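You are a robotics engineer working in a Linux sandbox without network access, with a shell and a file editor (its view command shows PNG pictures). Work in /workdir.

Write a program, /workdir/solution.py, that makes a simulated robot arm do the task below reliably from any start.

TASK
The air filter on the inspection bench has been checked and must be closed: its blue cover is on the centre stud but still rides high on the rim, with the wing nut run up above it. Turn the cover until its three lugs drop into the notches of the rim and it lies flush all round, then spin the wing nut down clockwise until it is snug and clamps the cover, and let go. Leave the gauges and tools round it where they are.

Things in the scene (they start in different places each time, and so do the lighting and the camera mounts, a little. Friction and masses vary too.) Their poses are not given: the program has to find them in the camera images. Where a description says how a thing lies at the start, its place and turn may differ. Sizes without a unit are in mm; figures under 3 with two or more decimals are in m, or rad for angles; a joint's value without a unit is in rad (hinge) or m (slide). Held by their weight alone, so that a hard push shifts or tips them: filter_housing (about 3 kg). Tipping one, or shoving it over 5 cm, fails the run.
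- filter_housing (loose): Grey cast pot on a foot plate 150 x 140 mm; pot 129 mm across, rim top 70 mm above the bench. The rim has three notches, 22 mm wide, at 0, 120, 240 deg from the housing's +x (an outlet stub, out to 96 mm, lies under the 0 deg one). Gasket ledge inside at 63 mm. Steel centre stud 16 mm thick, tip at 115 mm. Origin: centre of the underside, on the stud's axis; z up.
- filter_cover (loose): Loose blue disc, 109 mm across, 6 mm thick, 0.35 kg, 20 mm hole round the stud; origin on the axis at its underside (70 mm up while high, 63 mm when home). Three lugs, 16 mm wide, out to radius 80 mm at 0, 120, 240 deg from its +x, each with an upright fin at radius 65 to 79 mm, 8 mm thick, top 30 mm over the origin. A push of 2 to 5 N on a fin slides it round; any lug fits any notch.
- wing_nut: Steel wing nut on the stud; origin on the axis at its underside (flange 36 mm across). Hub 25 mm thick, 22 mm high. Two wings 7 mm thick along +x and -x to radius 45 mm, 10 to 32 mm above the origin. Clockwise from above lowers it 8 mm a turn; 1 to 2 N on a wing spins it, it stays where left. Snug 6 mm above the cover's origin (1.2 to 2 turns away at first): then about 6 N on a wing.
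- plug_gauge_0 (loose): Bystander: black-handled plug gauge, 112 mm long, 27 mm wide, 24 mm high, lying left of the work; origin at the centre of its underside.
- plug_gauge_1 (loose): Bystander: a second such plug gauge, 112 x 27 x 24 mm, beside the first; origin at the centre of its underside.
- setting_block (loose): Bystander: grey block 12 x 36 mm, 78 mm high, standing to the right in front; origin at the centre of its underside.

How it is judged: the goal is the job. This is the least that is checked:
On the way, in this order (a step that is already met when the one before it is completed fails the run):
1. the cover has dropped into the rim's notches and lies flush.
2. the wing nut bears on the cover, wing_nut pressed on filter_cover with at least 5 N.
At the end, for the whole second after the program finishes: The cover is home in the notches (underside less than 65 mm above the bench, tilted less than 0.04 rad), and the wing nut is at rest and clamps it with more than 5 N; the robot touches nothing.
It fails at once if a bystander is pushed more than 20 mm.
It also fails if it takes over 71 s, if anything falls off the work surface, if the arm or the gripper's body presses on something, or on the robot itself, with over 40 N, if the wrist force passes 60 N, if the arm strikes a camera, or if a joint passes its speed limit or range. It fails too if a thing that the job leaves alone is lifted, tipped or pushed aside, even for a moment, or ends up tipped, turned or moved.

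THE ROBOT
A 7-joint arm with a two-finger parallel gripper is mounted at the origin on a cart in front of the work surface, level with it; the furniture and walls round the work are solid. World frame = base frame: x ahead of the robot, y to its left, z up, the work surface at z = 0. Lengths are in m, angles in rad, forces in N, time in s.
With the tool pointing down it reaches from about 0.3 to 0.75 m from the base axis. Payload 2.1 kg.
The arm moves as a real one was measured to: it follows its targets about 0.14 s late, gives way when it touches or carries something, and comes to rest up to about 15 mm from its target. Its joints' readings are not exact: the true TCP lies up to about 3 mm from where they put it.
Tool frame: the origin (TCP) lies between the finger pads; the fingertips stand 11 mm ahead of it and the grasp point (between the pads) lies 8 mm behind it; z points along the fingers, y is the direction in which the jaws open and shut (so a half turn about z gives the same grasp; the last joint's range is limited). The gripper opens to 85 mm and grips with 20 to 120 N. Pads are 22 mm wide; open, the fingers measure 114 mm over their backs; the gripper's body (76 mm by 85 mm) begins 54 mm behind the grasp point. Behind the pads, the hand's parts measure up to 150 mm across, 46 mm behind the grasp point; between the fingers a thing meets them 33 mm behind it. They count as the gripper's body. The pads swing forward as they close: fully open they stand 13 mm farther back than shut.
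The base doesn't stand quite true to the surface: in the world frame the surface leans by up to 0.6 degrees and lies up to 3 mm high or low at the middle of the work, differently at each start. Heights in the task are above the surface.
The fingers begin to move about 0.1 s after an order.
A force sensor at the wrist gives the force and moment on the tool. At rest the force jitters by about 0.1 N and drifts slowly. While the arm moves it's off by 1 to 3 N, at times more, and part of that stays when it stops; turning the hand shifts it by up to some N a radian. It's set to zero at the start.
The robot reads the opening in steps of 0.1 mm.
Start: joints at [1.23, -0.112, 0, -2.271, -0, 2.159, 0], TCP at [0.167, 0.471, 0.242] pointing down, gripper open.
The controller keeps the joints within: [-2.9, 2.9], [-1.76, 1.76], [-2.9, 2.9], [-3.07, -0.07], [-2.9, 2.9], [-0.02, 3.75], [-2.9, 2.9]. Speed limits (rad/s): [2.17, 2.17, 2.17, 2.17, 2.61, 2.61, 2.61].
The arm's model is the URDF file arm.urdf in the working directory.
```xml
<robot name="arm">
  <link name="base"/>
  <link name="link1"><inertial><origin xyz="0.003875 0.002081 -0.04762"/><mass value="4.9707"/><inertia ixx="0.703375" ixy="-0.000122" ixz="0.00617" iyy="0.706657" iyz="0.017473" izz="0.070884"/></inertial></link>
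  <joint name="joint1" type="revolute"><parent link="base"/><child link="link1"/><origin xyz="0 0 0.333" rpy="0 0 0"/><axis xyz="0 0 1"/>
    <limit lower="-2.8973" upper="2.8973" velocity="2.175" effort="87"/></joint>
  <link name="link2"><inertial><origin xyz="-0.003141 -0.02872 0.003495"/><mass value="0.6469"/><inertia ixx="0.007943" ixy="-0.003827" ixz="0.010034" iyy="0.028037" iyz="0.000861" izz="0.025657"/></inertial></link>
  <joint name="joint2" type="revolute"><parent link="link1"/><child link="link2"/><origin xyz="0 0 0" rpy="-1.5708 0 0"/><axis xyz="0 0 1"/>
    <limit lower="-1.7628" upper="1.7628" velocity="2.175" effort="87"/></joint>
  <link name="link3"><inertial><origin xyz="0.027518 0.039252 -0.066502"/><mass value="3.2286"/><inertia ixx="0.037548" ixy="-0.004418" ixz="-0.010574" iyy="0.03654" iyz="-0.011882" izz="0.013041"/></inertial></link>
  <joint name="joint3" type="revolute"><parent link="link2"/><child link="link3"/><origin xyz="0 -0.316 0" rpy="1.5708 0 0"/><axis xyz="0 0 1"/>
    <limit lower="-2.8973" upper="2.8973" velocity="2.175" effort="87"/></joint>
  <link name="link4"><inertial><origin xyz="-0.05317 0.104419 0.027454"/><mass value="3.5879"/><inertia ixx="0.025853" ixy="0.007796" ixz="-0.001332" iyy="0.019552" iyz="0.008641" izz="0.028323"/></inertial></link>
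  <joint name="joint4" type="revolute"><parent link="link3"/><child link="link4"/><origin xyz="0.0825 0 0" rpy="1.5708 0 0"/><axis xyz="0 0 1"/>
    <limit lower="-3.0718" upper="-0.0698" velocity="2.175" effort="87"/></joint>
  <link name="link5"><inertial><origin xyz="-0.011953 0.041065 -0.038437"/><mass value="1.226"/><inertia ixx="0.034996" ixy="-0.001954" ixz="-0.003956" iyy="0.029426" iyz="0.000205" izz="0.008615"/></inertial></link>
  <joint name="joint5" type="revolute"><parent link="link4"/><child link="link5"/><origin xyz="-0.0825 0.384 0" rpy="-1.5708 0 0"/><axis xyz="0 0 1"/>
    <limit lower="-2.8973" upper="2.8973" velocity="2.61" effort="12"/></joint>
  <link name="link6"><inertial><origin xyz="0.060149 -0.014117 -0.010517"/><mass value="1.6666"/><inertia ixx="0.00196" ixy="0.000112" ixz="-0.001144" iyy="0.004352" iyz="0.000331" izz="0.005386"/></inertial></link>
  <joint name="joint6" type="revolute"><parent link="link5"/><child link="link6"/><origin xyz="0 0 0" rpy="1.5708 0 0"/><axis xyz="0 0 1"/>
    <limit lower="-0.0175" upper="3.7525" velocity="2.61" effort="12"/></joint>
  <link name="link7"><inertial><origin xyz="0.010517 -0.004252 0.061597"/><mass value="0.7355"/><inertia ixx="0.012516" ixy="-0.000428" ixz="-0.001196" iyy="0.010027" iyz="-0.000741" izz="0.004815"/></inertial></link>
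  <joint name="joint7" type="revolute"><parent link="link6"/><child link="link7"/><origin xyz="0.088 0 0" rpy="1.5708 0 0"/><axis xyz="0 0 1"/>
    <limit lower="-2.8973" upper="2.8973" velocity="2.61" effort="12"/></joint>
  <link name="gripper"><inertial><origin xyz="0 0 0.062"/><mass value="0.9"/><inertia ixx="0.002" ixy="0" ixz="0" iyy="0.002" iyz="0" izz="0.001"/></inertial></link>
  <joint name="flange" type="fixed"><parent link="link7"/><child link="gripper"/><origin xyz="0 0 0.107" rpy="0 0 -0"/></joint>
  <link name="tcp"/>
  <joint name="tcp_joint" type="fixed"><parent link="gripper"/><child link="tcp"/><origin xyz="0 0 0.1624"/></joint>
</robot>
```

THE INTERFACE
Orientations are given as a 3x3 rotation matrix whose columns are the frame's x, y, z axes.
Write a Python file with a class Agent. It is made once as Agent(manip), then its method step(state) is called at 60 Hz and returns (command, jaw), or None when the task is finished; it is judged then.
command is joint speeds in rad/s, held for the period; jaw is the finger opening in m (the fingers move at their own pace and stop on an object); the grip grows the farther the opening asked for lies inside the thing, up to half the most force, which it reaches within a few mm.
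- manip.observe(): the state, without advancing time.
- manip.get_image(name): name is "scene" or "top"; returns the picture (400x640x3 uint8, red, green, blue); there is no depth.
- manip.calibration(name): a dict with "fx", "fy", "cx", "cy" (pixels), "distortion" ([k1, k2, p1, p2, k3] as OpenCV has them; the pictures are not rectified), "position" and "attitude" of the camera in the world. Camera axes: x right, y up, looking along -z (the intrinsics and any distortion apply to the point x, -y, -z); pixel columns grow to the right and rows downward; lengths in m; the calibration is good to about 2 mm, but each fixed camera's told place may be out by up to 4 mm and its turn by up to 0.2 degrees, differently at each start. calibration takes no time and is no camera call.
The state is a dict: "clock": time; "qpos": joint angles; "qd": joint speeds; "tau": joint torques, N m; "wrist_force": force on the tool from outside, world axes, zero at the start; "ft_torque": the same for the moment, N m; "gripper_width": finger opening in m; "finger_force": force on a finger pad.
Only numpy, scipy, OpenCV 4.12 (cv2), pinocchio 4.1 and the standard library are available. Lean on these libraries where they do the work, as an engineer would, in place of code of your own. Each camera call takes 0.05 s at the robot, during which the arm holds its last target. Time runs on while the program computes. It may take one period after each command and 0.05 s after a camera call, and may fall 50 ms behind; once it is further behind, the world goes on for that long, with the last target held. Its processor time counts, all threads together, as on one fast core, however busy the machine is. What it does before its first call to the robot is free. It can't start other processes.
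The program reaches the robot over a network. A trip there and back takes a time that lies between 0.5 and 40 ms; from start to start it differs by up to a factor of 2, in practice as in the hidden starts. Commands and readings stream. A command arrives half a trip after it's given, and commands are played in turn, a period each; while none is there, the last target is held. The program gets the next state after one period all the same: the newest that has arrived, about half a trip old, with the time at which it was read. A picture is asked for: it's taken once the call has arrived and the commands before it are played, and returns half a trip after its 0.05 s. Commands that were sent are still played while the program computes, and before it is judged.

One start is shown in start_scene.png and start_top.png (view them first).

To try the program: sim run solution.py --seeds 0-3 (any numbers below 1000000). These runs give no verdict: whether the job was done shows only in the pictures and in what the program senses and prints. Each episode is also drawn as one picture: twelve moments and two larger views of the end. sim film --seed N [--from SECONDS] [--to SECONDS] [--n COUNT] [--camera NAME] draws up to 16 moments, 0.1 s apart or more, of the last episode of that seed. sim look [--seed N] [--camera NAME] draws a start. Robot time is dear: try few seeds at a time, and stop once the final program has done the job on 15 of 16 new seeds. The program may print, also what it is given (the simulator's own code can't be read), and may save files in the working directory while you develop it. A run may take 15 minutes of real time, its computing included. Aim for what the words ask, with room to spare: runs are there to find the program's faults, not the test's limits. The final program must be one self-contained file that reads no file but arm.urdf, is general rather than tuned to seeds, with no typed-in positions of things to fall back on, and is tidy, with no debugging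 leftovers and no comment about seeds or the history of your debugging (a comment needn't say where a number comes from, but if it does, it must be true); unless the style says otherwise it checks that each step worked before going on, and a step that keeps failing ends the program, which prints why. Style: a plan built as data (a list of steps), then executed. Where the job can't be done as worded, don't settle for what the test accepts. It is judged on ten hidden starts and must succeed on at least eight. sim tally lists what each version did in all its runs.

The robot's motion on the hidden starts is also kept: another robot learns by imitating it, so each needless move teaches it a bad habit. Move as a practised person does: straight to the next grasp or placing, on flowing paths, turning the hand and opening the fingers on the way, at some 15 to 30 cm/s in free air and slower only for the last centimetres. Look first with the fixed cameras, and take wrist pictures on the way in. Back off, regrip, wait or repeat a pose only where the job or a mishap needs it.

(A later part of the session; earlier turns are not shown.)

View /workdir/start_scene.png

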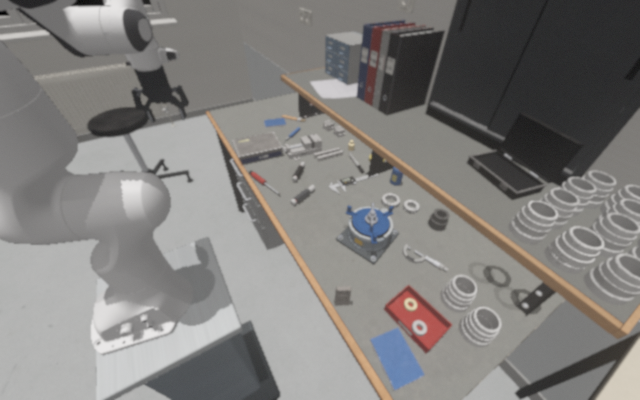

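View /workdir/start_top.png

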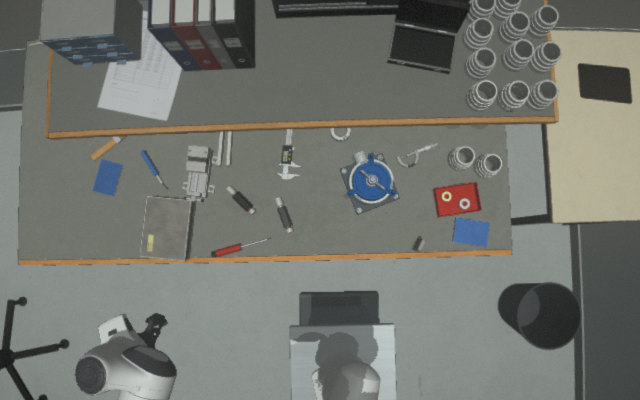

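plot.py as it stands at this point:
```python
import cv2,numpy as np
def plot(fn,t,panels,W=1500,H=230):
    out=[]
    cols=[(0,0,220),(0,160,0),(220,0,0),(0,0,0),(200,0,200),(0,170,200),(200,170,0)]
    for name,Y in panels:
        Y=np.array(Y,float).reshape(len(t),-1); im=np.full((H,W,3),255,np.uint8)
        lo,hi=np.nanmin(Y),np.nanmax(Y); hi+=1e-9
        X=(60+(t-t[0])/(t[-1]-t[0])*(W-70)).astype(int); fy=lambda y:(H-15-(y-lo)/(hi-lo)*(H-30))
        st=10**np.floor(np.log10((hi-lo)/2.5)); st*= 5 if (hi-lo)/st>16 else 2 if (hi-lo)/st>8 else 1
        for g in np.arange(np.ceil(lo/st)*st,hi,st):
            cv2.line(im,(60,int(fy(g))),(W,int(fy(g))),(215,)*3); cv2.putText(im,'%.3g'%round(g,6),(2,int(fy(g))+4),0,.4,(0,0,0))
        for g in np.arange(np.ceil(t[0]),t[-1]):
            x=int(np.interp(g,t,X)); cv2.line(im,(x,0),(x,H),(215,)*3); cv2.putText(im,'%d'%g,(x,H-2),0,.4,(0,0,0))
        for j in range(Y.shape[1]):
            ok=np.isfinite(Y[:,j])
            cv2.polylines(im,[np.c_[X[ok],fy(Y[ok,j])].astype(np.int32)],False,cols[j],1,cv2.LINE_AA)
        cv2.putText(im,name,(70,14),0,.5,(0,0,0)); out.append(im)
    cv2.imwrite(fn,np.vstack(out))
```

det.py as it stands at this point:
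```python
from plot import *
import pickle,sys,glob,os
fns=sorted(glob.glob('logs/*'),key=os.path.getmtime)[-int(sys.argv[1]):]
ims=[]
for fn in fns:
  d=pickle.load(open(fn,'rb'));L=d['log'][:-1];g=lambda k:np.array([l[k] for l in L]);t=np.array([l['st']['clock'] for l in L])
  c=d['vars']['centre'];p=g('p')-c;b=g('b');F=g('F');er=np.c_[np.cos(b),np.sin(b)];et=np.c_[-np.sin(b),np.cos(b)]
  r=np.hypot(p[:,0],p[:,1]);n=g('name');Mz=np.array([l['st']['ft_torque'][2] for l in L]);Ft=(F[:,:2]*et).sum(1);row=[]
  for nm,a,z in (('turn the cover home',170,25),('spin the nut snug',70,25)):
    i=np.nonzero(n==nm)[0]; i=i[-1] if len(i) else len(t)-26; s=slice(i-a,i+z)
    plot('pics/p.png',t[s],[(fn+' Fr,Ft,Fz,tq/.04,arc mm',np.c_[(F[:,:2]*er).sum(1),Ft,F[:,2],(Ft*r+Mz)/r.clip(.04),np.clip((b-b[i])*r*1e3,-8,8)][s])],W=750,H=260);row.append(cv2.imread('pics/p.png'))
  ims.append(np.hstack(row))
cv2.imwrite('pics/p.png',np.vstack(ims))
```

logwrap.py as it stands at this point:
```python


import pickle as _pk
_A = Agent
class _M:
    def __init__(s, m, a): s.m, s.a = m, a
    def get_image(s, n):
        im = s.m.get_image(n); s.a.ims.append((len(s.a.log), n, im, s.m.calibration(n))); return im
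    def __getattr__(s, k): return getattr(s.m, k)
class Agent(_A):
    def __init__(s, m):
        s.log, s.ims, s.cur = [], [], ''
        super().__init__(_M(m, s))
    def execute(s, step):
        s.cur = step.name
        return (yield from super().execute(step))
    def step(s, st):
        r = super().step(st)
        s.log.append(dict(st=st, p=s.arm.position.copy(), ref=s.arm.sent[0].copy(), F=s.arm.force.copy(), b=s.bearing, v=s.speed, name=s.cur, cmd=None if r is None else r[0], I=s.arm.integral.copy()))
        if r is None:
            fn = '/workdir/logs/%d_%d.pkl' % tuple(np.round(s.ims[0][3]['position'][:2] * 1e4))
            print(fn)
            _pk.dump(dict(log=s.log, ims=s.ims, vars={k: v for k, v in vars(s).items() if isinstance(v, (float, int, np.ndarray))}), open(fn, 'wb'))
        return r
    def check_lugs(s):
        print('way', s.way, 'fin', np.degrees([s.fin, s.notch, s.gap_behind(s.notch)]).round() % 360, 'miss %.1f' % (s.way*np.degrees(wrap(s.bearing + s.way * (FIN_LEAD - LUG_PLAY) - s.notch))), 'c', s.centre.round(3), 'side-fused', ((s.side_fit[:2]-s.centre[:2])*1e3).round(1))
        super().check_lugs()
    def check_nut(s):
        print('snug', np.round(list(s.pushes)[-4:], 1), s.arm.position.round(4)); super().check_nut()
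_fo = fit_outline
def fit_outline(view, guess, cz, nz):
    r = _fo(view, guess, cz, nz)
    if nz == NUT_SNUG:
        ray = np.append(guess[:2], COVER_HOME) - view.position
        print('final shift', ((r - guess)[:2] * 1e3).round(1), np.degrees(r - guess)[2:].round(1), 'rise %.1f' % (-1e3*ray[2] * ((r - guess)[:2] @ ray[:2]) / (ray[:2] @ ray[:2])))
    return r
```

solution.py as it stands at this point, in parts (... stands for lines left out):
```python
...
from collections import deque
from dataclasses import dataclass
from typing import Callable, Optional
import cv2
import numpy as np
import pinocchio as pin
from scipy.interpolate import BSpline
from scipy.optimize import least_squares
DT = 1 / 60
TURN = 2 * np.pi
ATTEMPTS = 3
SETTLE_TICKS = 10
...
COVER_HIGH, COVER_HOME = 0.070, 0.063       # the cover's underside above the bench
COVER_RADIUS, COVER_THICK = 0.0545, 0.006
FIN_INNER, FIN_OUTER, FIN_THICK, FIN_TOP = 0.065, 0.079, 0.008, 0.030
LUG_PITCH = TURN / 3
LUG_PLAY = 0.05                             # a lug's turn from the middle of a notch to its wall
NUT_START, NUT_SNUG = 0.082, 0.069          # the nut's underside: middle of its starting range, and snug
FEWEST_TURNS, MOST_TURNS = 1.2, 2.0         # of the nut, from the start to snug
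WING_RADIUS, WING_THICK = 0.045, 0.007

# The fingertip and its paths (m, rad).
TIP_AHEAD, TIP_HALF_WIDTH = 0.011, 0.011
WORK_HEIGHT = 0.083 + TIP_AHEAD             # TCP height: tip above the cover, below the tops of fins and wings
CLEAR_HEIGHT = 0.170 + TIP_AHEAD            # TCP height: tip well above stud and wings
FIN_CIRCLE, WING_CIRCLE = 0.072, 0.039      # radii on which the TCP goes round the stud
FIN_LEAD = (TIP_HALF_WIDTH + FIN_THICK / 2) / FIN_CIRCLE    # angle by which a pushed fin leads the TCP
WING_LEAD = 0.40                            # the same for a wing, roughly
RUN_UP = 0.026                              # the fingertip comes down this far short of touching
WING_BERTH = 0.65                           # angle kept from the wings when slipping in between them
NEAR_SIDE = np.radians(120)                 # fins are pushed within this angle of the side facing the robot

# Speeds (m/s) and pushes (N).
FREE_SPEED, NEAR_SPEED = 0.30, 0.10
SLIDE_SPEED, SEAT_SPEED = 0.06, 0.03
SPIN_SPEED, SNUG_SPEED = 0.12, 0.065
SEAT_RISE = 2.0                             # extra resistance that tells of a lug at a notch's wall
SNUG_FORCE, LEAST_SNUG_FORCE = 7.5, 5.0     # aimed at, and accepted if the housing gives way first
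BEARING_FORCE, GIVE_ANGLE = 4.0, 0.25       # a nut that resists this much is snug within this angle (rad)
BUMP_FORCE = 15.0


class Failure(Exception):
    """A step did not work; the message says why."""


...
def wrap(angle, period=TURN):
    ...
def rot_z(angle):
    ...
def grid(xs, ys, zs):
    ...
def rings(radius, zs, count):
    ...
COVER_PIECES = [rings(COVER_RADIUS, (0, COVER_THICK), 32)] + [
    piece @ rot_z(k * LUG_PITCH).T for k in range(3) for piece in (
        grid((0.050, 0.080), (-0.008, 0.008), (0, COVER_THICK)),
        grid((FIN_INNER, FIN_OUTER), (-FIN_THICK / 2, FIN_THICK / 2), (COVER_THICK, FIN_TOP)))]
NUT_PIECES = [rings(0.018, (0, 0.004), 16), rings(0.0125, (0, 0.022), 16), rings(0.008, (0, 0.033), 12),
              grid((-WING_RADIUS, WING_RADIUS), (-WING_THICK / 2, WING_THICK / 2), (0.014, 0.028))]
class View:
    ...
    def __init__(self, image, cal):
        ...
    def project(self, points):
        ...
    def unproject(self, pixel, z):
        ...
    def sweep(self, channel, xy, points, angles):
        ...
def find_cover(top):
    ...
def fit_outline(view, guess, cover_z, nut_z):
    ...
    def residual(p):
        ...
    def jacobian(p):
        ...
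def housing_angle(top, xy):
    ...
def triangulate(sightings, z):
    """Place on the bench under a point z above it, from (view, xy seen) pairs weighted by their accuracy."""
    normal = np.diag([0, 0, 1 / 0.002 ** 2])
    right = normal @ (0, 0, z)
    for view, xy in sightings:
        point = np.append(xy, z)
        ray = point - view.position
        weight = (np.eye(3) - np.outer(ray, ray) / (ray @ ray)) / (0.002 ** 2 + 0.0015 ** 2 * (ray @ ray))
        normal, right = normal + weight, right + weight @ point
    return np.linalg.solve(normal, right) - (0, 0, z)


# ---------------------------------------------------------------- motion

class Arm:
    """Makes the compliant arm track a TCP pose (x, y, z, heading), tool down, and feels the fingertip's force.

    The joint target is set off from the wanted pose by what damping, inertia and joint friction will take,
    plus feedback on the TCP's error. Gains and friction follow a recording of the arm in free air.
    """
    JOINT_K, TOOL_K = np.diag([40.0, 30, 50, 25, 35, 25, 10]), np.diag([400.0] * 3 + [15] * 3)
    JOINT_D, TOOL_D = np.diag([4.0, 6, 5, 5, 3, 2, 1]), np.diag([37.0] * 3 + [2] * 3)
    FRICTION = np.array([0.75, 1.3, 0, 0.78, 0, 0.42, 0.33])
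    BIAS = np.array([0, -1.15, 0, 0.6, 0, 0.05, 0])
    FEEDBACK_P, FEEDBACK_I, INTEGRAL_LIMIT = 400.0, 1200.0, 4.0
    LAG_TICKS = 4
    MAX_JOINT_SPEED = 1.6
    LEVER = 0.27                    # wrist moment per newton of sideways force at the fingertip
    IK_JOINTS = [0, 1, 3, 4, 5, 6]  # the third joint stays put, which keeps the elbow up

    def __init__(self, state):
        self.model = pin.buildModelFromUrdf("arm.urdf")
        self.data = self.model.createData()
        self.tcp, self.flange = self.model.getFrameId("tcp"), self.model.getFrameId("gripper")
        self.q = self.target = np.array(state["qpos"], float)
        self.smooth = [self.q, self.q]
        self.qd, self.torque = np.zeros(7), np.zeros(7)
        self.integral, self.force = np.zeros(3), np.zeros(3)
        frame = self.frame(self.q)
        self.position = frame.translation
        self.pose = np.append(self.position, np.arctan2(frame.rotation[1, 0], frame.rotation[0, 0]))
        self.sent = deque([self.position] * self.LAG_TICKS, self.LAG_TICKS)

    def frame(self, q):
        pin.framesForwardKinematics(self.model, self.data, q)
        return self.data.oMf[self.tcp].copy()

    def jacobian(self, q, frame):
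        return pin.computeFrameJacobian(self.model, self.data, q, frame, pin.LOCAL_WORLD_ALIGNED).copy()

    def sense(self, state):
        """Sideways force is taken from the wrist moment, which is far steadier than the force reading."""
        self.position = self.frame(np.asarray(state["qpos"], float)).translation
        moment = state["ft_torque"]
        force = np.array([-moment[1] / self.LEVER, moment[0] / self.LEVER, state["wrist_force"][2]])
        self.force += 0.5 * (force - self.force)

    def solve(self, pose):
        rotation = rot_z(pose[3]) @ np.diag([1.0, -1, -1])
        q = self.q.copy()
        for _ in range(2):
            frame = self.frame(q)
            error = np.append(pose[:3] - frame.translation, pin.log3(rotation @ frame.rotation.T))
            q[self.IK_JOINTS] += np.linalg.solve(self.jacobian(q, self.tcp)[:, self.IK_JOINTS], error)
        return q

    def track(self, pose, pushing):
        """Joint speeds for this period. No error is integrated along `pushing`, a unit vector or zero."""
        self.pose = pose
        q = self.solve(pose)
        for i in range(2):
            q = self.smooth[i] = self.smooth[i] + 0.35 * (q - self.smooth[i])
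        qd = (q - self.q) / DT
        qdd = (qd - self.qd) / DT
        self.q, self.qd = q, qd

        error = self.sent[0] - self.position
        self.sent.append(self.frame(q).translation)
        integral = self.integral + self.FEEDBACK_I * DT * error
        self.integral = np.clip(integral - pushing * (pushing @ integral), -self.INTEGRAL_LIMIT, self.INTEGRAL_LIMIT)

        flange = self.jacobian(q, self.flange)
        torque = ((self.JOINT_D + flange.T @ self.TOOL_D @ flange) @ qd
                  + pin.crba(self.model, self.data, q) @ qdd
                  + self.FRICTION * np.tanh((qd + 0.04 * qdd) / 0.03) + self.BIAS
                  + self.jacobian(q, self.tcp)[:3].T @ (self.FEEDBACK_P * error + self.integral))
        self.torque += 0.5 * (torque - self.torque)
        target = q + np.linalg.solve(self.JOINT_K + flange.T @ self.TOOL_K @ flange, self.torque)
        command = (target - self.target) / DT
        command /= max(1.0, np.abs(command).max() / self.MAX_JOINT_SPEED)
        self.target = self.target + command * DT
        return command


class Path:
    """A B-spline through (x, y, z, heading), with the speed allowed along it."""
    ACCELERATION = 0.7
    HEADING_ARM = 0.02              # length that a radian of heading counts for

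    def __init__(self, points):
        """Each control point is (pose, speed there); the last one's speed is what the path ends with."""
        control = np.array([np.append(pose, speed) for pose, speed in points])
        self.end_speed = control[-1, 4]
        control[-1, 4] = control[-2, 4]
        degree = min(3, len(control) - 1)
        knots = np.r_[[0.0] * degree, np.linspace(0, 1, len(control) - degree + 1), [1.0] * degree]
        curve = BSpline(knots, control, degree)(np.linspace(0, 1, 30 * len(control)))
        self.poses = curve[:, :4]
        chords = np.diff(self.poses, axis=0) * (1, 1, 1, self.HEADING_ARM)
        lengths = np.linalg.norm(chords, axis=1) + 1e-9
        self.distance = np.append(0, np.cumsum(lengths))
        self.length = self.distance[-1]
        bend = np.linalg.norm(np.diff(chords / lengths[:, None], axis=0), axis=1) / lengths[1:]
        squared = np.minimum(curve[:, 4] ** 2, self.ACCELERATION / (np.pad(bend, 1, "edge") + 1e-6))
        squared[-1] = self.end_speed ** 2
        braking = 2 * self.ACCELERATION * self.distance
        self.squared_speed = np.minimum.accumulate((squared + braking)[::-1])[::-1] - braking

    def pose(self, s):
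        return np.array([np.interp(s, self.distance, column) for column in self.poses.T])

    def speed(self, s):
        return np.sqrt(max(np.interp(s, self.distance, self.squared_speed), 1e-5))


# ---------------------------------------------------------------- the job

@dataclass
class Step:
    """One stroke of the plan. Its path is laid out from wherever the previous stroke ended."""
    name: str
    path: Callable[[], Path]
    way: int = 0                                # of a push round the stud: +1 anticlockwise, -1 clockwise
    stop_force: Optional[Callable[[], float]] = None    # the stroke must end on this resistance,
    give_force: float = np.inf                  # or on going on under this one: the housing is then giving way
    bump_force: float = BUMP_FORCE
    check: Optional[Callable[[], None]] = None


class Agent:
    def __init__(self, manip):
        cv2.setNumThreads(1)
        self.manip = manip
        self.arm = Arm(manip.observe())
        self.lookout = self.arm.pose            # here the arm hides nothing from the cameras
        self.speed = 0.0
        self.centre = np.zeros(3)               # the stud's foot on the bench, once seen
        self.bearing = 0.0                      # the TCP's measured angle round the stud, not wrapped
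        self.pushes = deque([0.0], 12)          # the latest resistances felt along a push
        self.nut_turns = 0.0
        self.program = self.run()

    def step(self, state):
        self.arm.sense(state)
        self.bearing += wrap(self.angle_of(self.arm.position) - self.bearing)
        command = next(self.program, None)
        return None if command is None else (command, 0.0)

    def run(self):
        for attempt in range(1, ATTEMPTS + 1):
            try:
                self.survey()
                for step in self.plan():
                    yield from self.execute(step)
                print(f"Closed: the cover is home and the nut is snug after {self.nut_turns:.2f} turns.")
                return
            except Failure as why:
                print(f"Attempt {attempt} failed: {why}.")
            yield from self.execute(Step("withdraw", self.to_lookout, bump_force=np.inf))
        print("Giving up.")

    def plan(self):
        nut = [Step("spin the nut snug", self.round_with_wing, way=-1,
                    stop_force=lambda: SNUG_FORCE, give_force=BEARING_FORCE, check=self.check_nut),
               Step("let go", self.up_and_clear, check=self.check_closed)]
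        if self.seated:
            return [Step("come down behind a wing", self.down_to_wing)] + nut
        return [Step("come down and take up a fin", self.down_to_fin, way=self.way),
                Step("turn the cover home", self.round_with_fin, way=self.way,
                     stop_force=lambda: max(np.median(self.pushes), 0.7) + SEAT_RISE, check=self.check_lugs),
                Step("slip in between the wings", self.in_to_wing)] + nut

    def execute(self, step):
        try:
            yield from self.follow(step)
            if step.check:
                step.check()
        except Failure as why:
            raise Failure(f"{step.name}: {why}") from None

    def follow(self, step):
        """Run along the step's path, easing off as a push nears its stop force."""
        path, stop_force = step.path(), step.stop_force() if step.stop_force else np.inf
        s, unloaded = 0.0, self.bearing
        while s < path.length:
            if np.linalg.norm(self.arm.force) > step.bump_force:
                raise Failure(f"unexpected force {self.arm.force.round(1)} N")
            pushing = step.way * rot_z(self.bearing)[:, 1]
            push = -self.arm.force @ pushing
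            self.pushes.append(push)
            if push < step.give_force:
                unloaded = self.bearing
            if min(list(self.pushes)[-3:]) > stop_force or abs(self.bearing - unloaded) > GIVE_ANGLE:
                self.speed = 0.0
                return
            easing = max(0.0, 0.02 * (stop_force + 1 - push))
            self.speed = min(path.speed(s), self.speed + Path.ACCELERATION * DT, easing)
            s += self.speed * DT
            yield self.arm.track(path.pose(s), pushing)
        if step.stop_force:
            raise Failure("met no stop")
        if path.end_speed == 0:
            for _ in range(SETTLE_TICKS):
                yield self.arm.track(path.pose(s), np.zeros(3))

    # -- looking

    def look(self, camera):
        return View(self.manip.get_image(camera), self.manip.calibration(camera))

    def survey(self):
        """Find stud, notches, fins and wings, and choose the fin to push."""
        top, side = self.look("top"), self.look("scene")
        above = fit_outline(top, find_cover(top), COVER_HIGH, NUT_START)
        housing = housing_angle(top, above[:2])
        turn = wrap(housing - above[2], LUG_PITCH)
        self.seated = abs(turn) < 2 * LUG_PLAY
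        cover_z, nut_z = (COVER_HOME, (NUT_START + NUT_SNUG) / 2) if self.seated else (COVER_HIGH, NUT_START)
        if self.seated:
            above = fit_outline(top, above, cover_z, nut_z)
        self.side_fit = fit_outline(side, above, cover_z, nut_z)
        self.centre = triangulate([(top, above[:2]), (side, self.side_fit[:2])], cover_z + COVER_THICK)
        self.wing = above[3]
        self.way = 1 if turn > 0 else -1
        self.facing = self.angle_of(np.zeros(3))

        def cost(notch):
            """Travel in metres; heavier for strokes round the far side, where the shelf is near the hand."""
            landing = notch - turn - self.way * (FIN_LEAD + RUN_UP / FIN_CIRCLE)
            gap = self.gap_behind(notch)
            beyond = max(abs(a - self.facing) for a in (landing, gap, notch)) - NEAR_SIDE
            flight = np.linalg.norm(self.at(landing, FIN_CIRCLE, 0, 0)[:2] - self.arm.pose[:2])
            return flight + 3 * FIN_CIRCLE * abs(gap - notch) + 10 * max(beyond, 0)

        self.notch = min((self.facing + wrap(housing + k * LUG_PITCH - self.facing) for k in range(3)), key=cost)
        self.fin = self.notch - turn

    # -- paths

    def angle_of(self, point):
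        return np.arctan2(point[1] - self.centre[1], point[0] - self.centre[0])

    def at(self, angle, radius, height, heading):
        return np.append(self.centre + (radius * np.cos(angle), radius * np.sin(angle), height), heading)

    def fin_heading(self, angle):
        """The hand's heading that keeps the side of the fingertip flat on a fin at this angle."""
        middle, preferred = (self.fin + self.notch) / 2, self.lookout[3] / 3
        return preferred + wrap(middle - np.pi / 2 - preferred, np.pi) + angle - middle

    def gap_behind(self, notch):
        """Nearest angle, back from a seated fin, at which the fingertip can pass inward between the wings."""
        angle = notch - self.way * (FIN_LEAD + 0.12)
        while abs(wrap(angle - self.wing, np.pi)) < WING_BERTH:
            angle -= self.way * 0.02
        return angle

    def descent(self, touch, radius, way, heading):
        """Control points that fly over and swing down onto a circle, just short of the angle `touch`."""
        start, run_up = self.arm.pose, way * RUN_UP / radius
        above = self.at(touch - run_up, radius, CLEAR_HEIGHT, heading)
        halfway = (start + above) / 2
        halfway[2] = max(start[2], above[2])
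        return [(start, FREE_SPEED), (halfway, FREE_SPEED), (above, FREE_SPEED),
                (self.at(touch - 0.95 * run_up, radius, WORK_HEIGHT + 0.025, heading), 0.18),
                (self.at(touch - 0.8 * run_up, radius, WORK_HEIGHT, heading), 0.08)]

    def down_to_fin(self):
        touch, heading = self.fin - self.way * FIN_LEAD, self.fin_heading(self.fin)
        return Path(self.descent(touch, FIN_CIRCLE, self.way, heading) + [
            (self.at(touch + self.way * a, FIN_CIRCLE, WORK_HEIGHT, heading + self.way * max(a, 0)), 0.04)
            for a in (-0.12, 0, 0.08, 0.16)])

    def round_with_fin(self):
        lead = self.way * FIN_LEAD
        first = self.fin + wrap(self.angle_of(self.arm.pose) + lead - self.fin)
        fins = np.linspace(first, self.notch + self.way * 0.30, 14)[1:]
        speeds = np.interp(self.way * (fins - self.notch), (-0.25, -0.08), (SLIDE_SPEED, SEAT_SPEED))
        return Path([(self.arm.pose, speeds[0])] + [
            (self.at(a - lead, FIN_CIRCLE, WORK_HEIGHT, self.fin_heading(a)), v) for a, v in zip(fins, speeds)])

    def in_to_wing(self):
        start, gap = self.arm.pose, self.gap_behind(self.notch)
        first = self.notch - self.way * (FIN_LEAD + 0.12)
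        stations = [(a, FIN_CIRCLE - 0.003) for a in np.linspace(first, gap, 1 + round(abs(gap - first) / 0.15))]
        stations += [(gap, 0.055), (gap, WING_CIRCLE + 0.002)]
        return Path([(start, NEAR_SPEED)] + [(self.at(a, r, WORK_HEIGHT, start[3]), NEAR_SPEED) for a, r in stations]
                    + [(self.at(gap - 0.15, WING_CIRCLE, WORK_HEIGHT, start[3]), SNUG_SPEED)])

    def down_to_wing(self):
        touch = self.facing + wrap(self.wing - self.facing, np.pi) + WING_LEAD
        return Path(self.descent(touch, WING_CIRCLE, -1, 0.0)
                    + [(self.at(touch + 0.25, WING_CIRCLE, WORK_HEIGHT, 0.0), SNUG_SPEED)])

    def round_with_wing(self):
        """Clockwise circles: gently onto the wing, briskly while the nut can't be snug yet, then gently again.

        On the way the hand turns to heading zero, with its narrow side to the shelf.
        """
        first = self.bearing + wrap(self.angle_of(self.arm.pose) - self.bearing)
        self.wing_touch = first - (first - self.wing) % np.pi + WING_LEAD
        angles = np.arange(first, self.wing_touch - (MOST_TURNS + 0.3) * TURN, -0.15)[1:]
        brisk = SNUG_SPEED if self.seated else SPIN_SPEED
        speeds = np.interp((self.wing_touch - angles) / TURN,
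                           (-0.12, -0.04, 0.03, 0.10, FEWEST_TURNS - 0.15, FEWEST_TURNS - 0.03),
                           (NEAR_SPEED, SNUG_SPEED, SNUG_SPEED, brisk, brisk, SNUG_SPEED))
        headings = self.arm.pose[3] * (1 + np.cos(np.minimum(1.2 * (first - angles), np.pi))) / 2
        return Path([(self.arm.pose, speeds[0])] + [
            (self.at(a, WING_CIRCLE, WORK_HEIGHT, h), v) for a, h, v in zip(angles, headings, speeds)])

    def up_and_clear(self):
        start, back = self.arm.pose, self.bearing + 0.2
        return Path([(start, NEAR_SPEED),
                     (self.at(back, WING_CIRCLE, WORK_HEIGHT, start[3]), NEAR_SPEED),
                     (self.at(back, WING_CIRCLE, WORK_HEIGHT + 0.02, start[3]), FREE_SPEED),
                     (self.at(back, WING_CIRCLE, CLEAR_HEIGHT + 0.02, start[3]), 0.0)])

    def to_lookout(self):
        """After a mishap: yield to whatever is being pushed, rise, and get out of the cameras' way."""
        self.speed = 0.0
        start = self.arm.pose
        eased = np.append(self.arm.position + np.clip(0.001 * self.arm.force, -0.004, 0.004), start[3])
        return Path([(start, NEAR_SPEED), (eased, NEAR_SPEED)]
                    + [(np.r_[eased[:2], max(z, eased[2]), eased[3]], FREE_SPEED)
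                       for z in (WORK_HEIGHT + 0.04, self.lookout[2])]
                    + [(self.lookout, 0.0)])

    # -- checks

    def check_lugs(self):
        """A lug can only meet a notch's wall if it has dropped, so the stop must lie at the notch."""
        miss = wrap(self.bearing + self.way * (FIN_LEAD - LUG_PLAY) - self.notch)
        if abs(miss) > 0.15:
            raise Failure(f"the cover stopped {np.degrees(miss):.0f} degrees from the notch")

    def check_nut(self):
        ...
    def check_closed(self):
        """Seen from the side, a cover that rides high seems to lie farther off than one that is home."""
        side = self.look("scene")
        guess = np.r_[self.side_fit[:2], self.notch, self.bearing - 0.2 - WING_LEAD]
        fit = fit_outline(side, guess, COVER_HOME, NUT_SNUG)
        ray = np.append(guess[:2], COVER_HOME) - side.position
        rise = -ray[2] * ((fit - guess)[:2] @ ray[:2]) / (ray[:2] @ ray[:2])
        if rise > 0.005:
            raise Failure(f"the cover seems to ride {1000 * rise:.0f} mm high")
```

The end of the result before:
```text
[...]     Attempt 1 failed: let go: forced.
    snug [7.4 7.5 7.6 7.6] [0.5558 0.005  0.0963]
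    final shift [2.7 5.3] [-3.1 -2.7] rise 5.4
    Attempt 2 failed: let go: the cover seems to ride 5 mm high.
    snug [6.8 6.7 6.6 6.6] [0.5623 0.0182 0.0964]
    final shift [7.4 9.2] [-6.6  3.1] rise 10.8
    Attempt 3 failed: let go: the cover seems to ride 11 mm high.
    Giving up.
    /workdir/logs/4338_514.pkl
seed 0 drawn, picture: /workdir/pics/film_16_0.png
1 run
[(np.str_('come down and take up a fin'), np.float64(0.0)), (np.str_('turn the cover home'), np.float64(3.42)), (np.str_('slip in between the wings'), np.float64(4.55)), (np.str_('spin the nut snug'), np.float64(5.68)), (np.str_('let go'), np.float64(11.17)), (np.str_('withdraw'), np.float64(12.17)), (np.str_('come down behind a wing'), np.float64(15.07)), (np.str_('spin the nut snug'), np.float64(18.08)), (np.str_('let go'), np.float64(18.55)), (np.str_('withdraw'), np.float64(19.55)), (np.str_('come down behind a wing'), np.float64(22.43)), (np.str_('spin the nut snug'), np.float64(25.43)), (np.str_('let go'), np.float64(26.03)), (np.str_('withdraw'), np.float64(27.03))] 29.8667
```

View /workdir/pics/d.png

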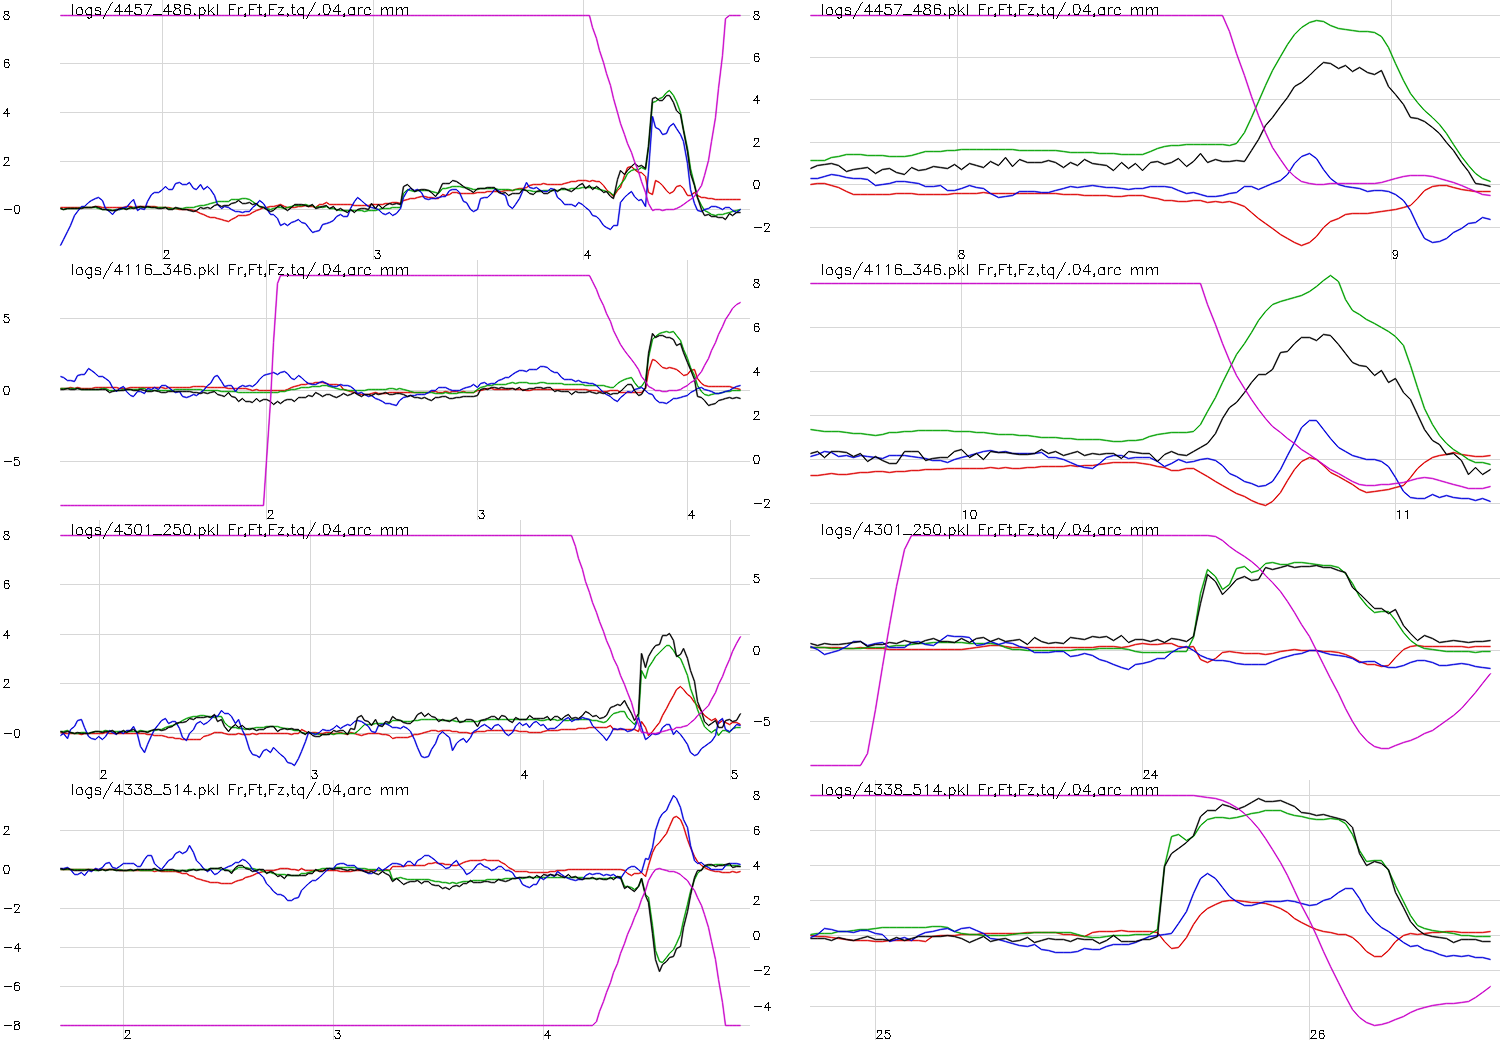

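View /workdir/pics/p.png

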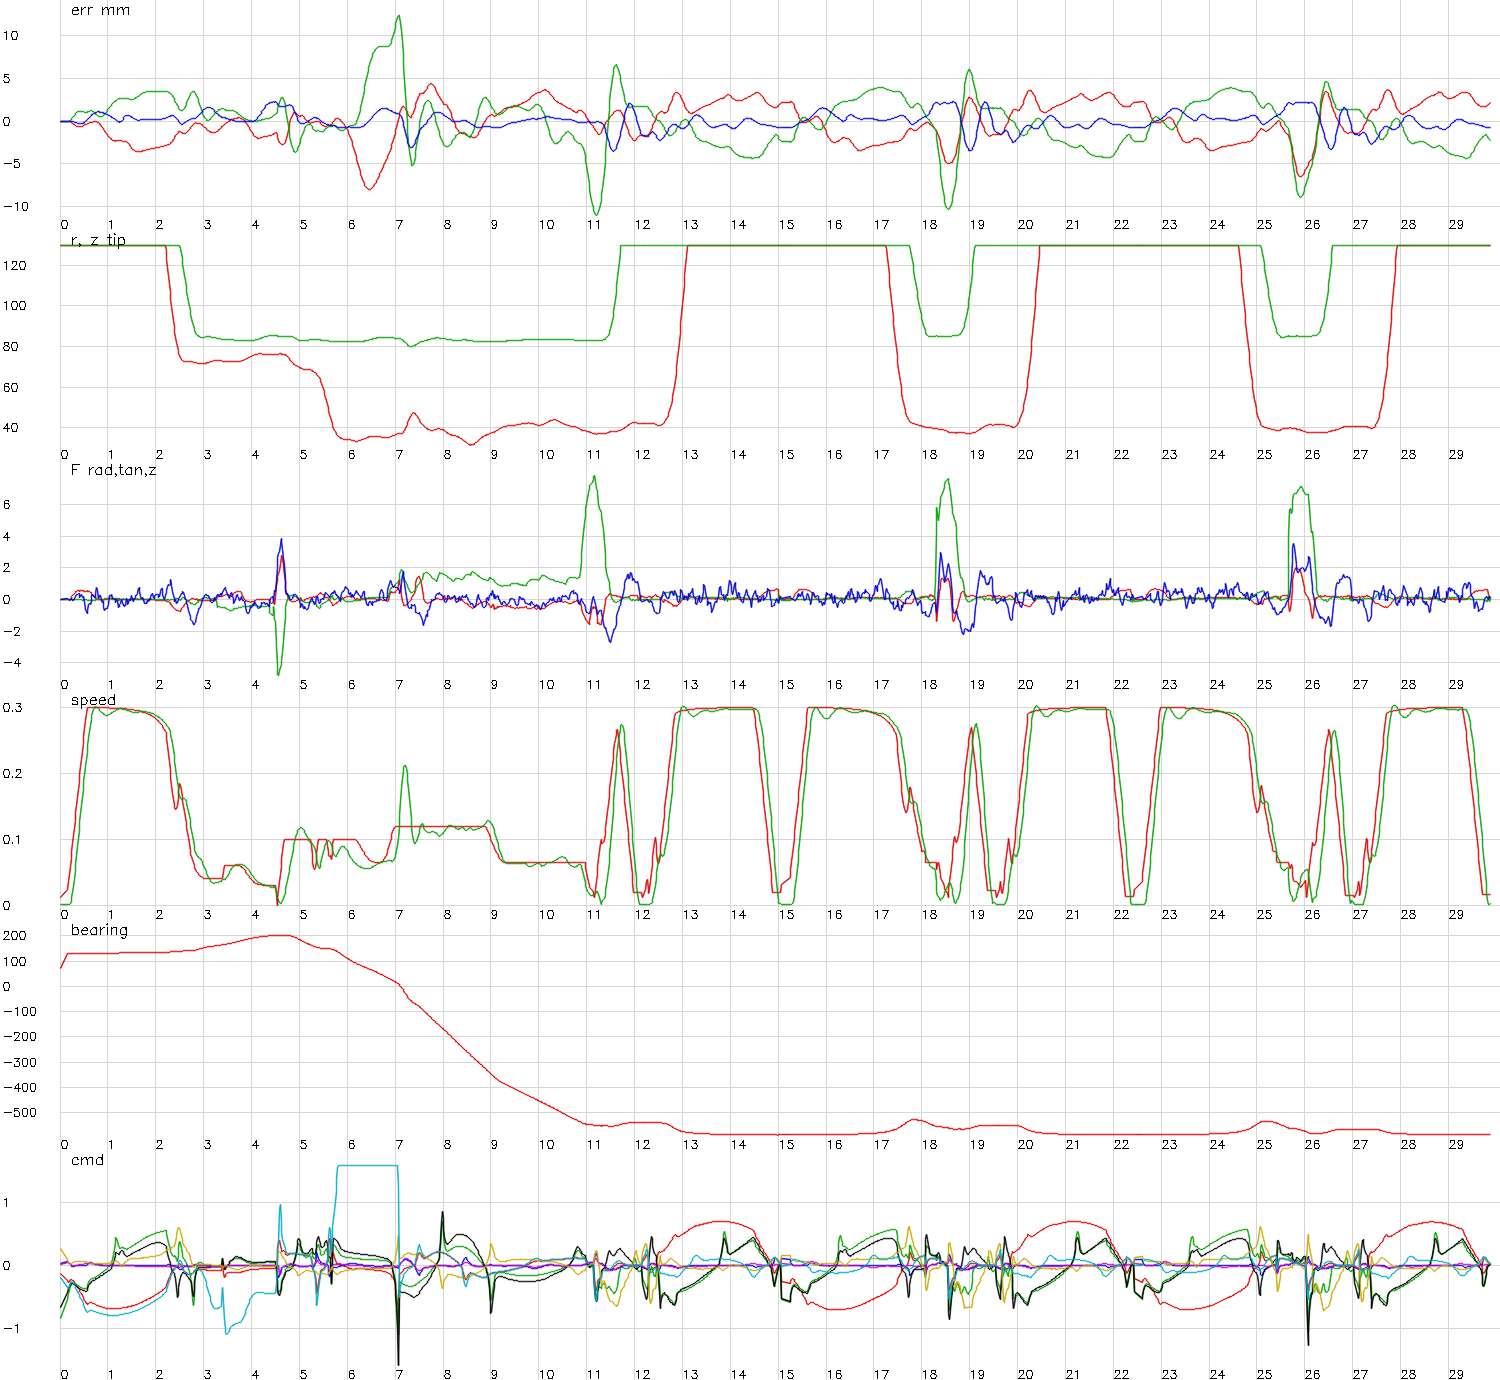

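```bash
cd /workdir; python3 - <<'E'
s=open('solution.py').read()
def R(a,b):
    global s
    assert a in s,a
    s=s.replace(a,b)
R("TIP_AHEAD, TIP_HALF_WIDTH = 0.011, 0.011\n","TIP_AHEAD = 0.011\nTIP_HALF_SIZE = (0.011, 0.0075)             # of the shut fingers, along the tool's x and y\n")
R("FIN_LEAD = (TIP_HALF_WIDTH + FIN_THICK / 2) / FIN_CIRCLE    # angle by which a pushed fin leads the TCP\nWING_LEAD = 0.40                            # the same for a wing, roughly\n",
  "FIN_BERTH = 0.33                            # angle from a fin at which the fingertip is well free of it\nWING_LEAD = 0.38                            # angle by which a pushed wing leads the TCP, roughly\n")
R("0.072, 0.039 ","0.072, 0.041 ")
R("SNUG_FORCE, LEAST_SNUG_FORCE = 7.5, 5.0     #","SNUG_FORCE, LEAST_SNUG_FORCE = 6.5, 5.0     #")
R("BEARING_FORCE, GIVE_ANGLE = 4.0, 0.25       # a nut that resists this much is snug within this angle (rad)\n",
  "BEARING_FORCE = 4.0                         # a nut that resists this much bears on the cover\nGIVE_TRAVEL, GIVE_RISE = 0.002, 0.4         # less rise than this over this travel: the housing is sliding\n")
R("SPIN_SPEED, SNUG_SPEED = 0.12, 0.065","SPIN_SPEED, SNUG_SPEED = 0.13, 0.065")
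# arm
R('''        self.q = self.target = np.array(state["qpos"], float)
        self.smooth = [self.q, self.q]
        self.qd, self.torque = np.zeros(7), np.zeros(7)
        self.integral, self.force = np.zeros(3), np.zeros(3)
        frame = self.frame(self.q)
        self.position = frame.translation
        self.pose = np.append(self.position, np.arctan2(frame.rotation[1, 0], frame.rotation[0, 0]))
        self.sent = deque([self.position] * self.LAG_TICKS, self.LAG_TICKS)
''','''        self.q = self.target = np.array(state["qpos"], float)
        self.torque, self.force = np.zeros(7), np.zeros(3)
        frame = self.frame(self.q)
        self.position = frame.translation
        self.pose = np.append(self.position, np.arctan2(frame.rotation[1, 0], frame.rotation[0, 0]))
        self.relax()

    def relax(self):
        """Stop leaning on anything: the place the arm is at becomes the place it is meant to be."""
        self.pose = np.append(self.position, self.pose[3])
        self.q, self.qd = self.solve(self.pose), np.zeros(7)
        self.smooth = [self.q, self.q]
        self.integral = np.zeros(3)
        self.sent = deque([self.position] * self.LAG_TICKS, self.LAG_TICKS)
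''')
R('''        command = (target - self.target) / DT
        command /= max(1.0, np.abs(command).max() / self.MAX_JOINT_SPEED)
''','''        command = np.clip((target - self.target) / DT, -self.MAX_JOINT_SPEED, self.MAX_JOINT_SPEED)
''')
R("    ACCELERATION = 0.7\n","    ACCELERATION, TURN_RATE = 0.7, 1.3\n")
R('''        squared = np.minimum(curve[:, 4] ** 2, self.ACCELERATION / (np.pad(bend, 1, "edge") + 1e-6))
''','''        twist = np.abs(np.gradient(self.poses[:, 3], self.distance))
        squared = np.min([curve[:, 4] ** 2, self.ACCELERATION / (np.pad(bend, 1, "edge") + 1e-6),
                          (self.TURN_RATE / (twist + 1e-6)) ** 2], axis=0)
''')
R("# or on going on under this one: the housing is then giving way","# or on one above this that has ceased to grow")
a=s.index("        s, unloaded = 0.0");b=s.index("            s += self.speed * DT")
s=s[:a]+'''        s, mark_place, mark_push = 0.0, self.arm.position, 0.0
        while s < path.length:
            if np.linalg.norm(self.arm.force) > step.bump_force:
                raise Failure(f"unexpected force {self.arm.force.round(1)} N")
            pushing = step.way * rot_z(self.bearing)[:, 1]
            push = -self.arm.force @ pushing
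            self.pushes.append(push)
            if push < step.give_force or push > mark_push + GIVE_RISE:
                mark_place, mark_push = self.arm.position, push
            if min(list(self.pushes)[-3:]) > stop_force or (self.arm.position - mark_place) @ pushing > GIVE_TRAVEL:
                self.halt()
                return
            easing = np.clip(1.6 - 1.4 * push / stop_force, 0, 1)
            self.speed = min(easing * path.speed(s), self.speed + Path.ACCELERATION * DT)
'''+s[b:]
R('''    # -- looking
''','''    def halt(self):
        self.speed = 0.0
        self.arm.relax()

    # -- looking
''')
R('''            yield from self.execute(Step("withdraw"''','''            if self.let_go:
                break
            self.halt()
            yield from self.execute(Step("withdraw"''')
R("        self.nut_turns = 0.0\n","        self.nut_turns = 0.0\n        self.let_go = False                     # of a snug nut: from then on, trying again can't help\n")
R('''        side = self.look("scene")
        guess''','''        self.let_go = True
        side = self.look("scene")
        guess''')
R("landing = notch - turn - self.way * (FIN_LEAD + RUN_UP / FIN_CIRCLE)","landing = notch - turn - self.way * (FIN_BERTH + RUN_UP / FIN_CIRCLE / 2)")
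R('''        self.fin = self.notch - turn
''','''        self.fin = self.notch - turn
        # Of the fingertip's four sides, the one that needs the least turning of the hand is laid on the fin.
        self.quarters = round((self.fin + turn / 2) / (TURN / 4))
        self.lead = self.way * (TIP_HALF_SIZE[1 - self.quarters % 2] + FIN_THICK / 2) / FIN_CIRCLE
''')
a=s.index('''        """The hand's heading that keeps''');b=s.index("    def gap_behind")
s=s[:a]+'''        """The hand's heading that keeps the fingertip flat on a fin at this angle."""
        return angle - self.quarters * TURN / 4

'''+s[b:]
R("notch - self.way * (FIN_LEAD + 0.12)","notch - self.way * FIN_BERTH")
R("self.fin - self.way * FIN_LEAD,","self.fin - self.lead,")
R("        lead = self.way * FIN_LEAD\n","");R("pose) + lead -","pose) + self.lead -");R("a - lead,","a - self.lead,")
R("self.bearing + self.way * (FIN_LEAD - LUG_PLAY)","self.bearing + self.lead - self.way * LUG_PLAY")
a=s.index("    def in_to_wing");b=s.index("    def down_to_wing")
s=s[:a]+'''    def in_to_wing(self):
        """Off the fin and inward, while the hand turns to heading zero, with its narrow side to the shelf."""
        start, first, gap = self.arm.pose, self.notch - self.way * FIN_BERTH, self.gap_behind(self.notch)
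        stations = [(a, FIN_CIRCLE - 0.003) for a in np.linspace(first, gap, 1 + round(abs(gap - first) / 0.15))]
        stations += [(gap, 0.056), (gap, WING_CIRCLE + 0.002)]
        headings = np.linspace(start[3], 0, len(stations))
        return Path([(start, NEAR_SPEED)]
                    + [(self.at(a, r, WORK_HEIGHT, h), NEAR_SPEED) for (a, r), h in zip(stations, headings)]
                    + [(self.at(gap - 0.15, WING_CIRCLE, WORK_HEIGHT, 0.0), SNUG_SPEED)])

'''+s[b:]
R('''then gently again.

        On the way the hand turns to heading zero, with its narrow side to the shelf.
        """''','''then gently again."""''')
a=s.index("        headings = self.arm.pose[3] * (1");b=s.index("    def up_and_clear")
s=s[:a]+'''        return Path([(self.arm.pose, speeds[0])]
                    + [(self.at(a, WING_CIRCLE, WORK_HEIGHT, 0.0), v) for a, v in zip(angles, speeds)])

'''+s[b:]
a=s.index('''        """After a mishap''');b=s.index("    # -- checks")
s=s[:a]+'''        """After a mishap: straight up, then out of the cameras' way."""
        start = self.arm.pose
        return Path([(start, NEAR_SPEED)]
                    + [(np.r_[start[:2], max(z, start[2]), start[3]], FREE_SPEED)
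                       for z in (CLEAR_HEIGHT, self.lookout[2])]
                    + [(self.lookout, 0.0)])

'''+s[b:]
open('solution.py','w').write(s)
E
sed -i 's/s.way \* (FIN_LEAD - LUG_PLAY)/s.lead - s.way*LUG_PLAY/; s/print(.way., s.way,/print("q",s.quarters,"way", s.way,/' logwrap.py
python3 sur.py 3 2; rm logs/*; cat solution.py logwrap.py > dev.py; (cat dev.py; cat <<'E'
_pl=Agent.plan
def _p(s):
    P=_pl(s)
    def over():
        s.w=s.bearing-.2-WING_LEAD; st=s.arm.pose; a=s.w-1.1
        return Path([(st,.2),(s.at(a,WING_CIRCLE,CLEAR_HEIGHT+.02,0),.2),(s.at(a,WING_CIRCLE,WORK_HEIGHT+.03,0),.1),(s.at(a,WING_CIRCLE,WORK_HEIGHT,0),0)])
    def back():
        return Path([(s.at(s.w+a,WING_CIRCLE,WORK_HEIGHT,0),.012) for a in np.arange(-1.1,.3,.1)])
    return P+[Step('over',over),Step('loosen',back,way=1)]
Agent.plan=_p
E
) > dev2.py; sim run dev.py --seeds 6; sim run dev2.py --seeds 4; python3 det.py 2; cp pics/p.png pics/d.png
cat > tq.py <<'E'
from plot import *
import pickle,sys,glob,os,pinocchio as pin
d=pickle.load(open(max(glob.glob('logs/*'),key=os.path.getmtime),'rb'));L=d['log'][:-1];g=lambda k:np.array([l[k] for l in L]);h=lambda k:np.array([l['st'][k] for l in L]);t=h('clock')
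M=pin.buildModelFromUrdf('arm.urdf');D=M.createData();c=d['vars']['centre'];T=[];F=g('F');m=h('ft_torque')
for q,f,mm in zip(h('qpos'),F,m):
    pin.framesForwardKinematics(M,D,q);X=D.oMf[M.getFrameId('tcp')];ps=X.translation-.259*X.rotation[:,2]
    T.append(mm[2]+np.cross(ps-c,np.r_[-mm[1]/.27,mm[0]/.27,0])[2])
T=np.array(T);b=g('b');s=t>7.5
plot('pics/p.png',t[s],[('T',T[s]),('F',np.linalg.norm(F[s,:2],axis=1)),('b',np.degrees(b[s]).clip(None,np.degrees(b.min())+120))],H=300)
E
python3 tq.py
```

View /workdir/pics/d.png

View /workdir/pics/p.png

```text
q 2 way 1 fin [172. 213. 148.] miss -1.1 c [ 0.592 -0.009  0.   ] side-fused [0.3 1.7]
snug [4.9 6.7 7.9 8. ] [0.5516 0.0007 0.0942]
Attempt 1 failed: let go: the cover is not clearly seen.
Giving up.
/workdir/logs/4338_514.pkl
seed 6: ran (12.7 s)
  peaks (forces smoothed over 0.04 s; joint_speed as a share of its limit): {'wrist_N': 5.88, 'joint_speed': 0.6}
  printed:
    q 2 way -1 fin [158. 113. 132.] miss -5.1 c [ 0.449 -0.044  0.001] side-fused [1.4 2.6]
    snug [5.  5.1 5.5 5.6] [ 0.4101 -0.0486  0.0954]
    final shift [1.2 3.6] [-1.1 -2.4] rise 4.7
    Closed: the cover is home and the nut is snug after 1.51 turns.
    /workdir/logs/4301_250.pkl
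seed 6 drawn, picture: /workdir/pics/film_17_6.png
1 run
seed 4: ran (16.89 s, 0.06 s of it while the program computed)
  peaks (forces smoothed over 0.04 s; joint_speed as a share of its limit): {'wrist_N': 7.83, 'joint_speed': 0.35}
  printed:
    q -3 way -1 fin [128.  96. 139.] miss 2.6 c [0.497 0.01  0.   ] side-fused [1.5 1.2]
    snug [5.8 6.5 6.9 7.2] [0.537  0.0048 0.0943]
    final shift [ 1.6 -0.7] [-0.7 -5.5] rise 0.3
    Closed: the cover is home and the nut is snug after 1.36 turns.
    /workdir/logs/4457_486.pkl
seed 4 drawn, picture: /workdir/pics/film_18_4.png
1 run
```

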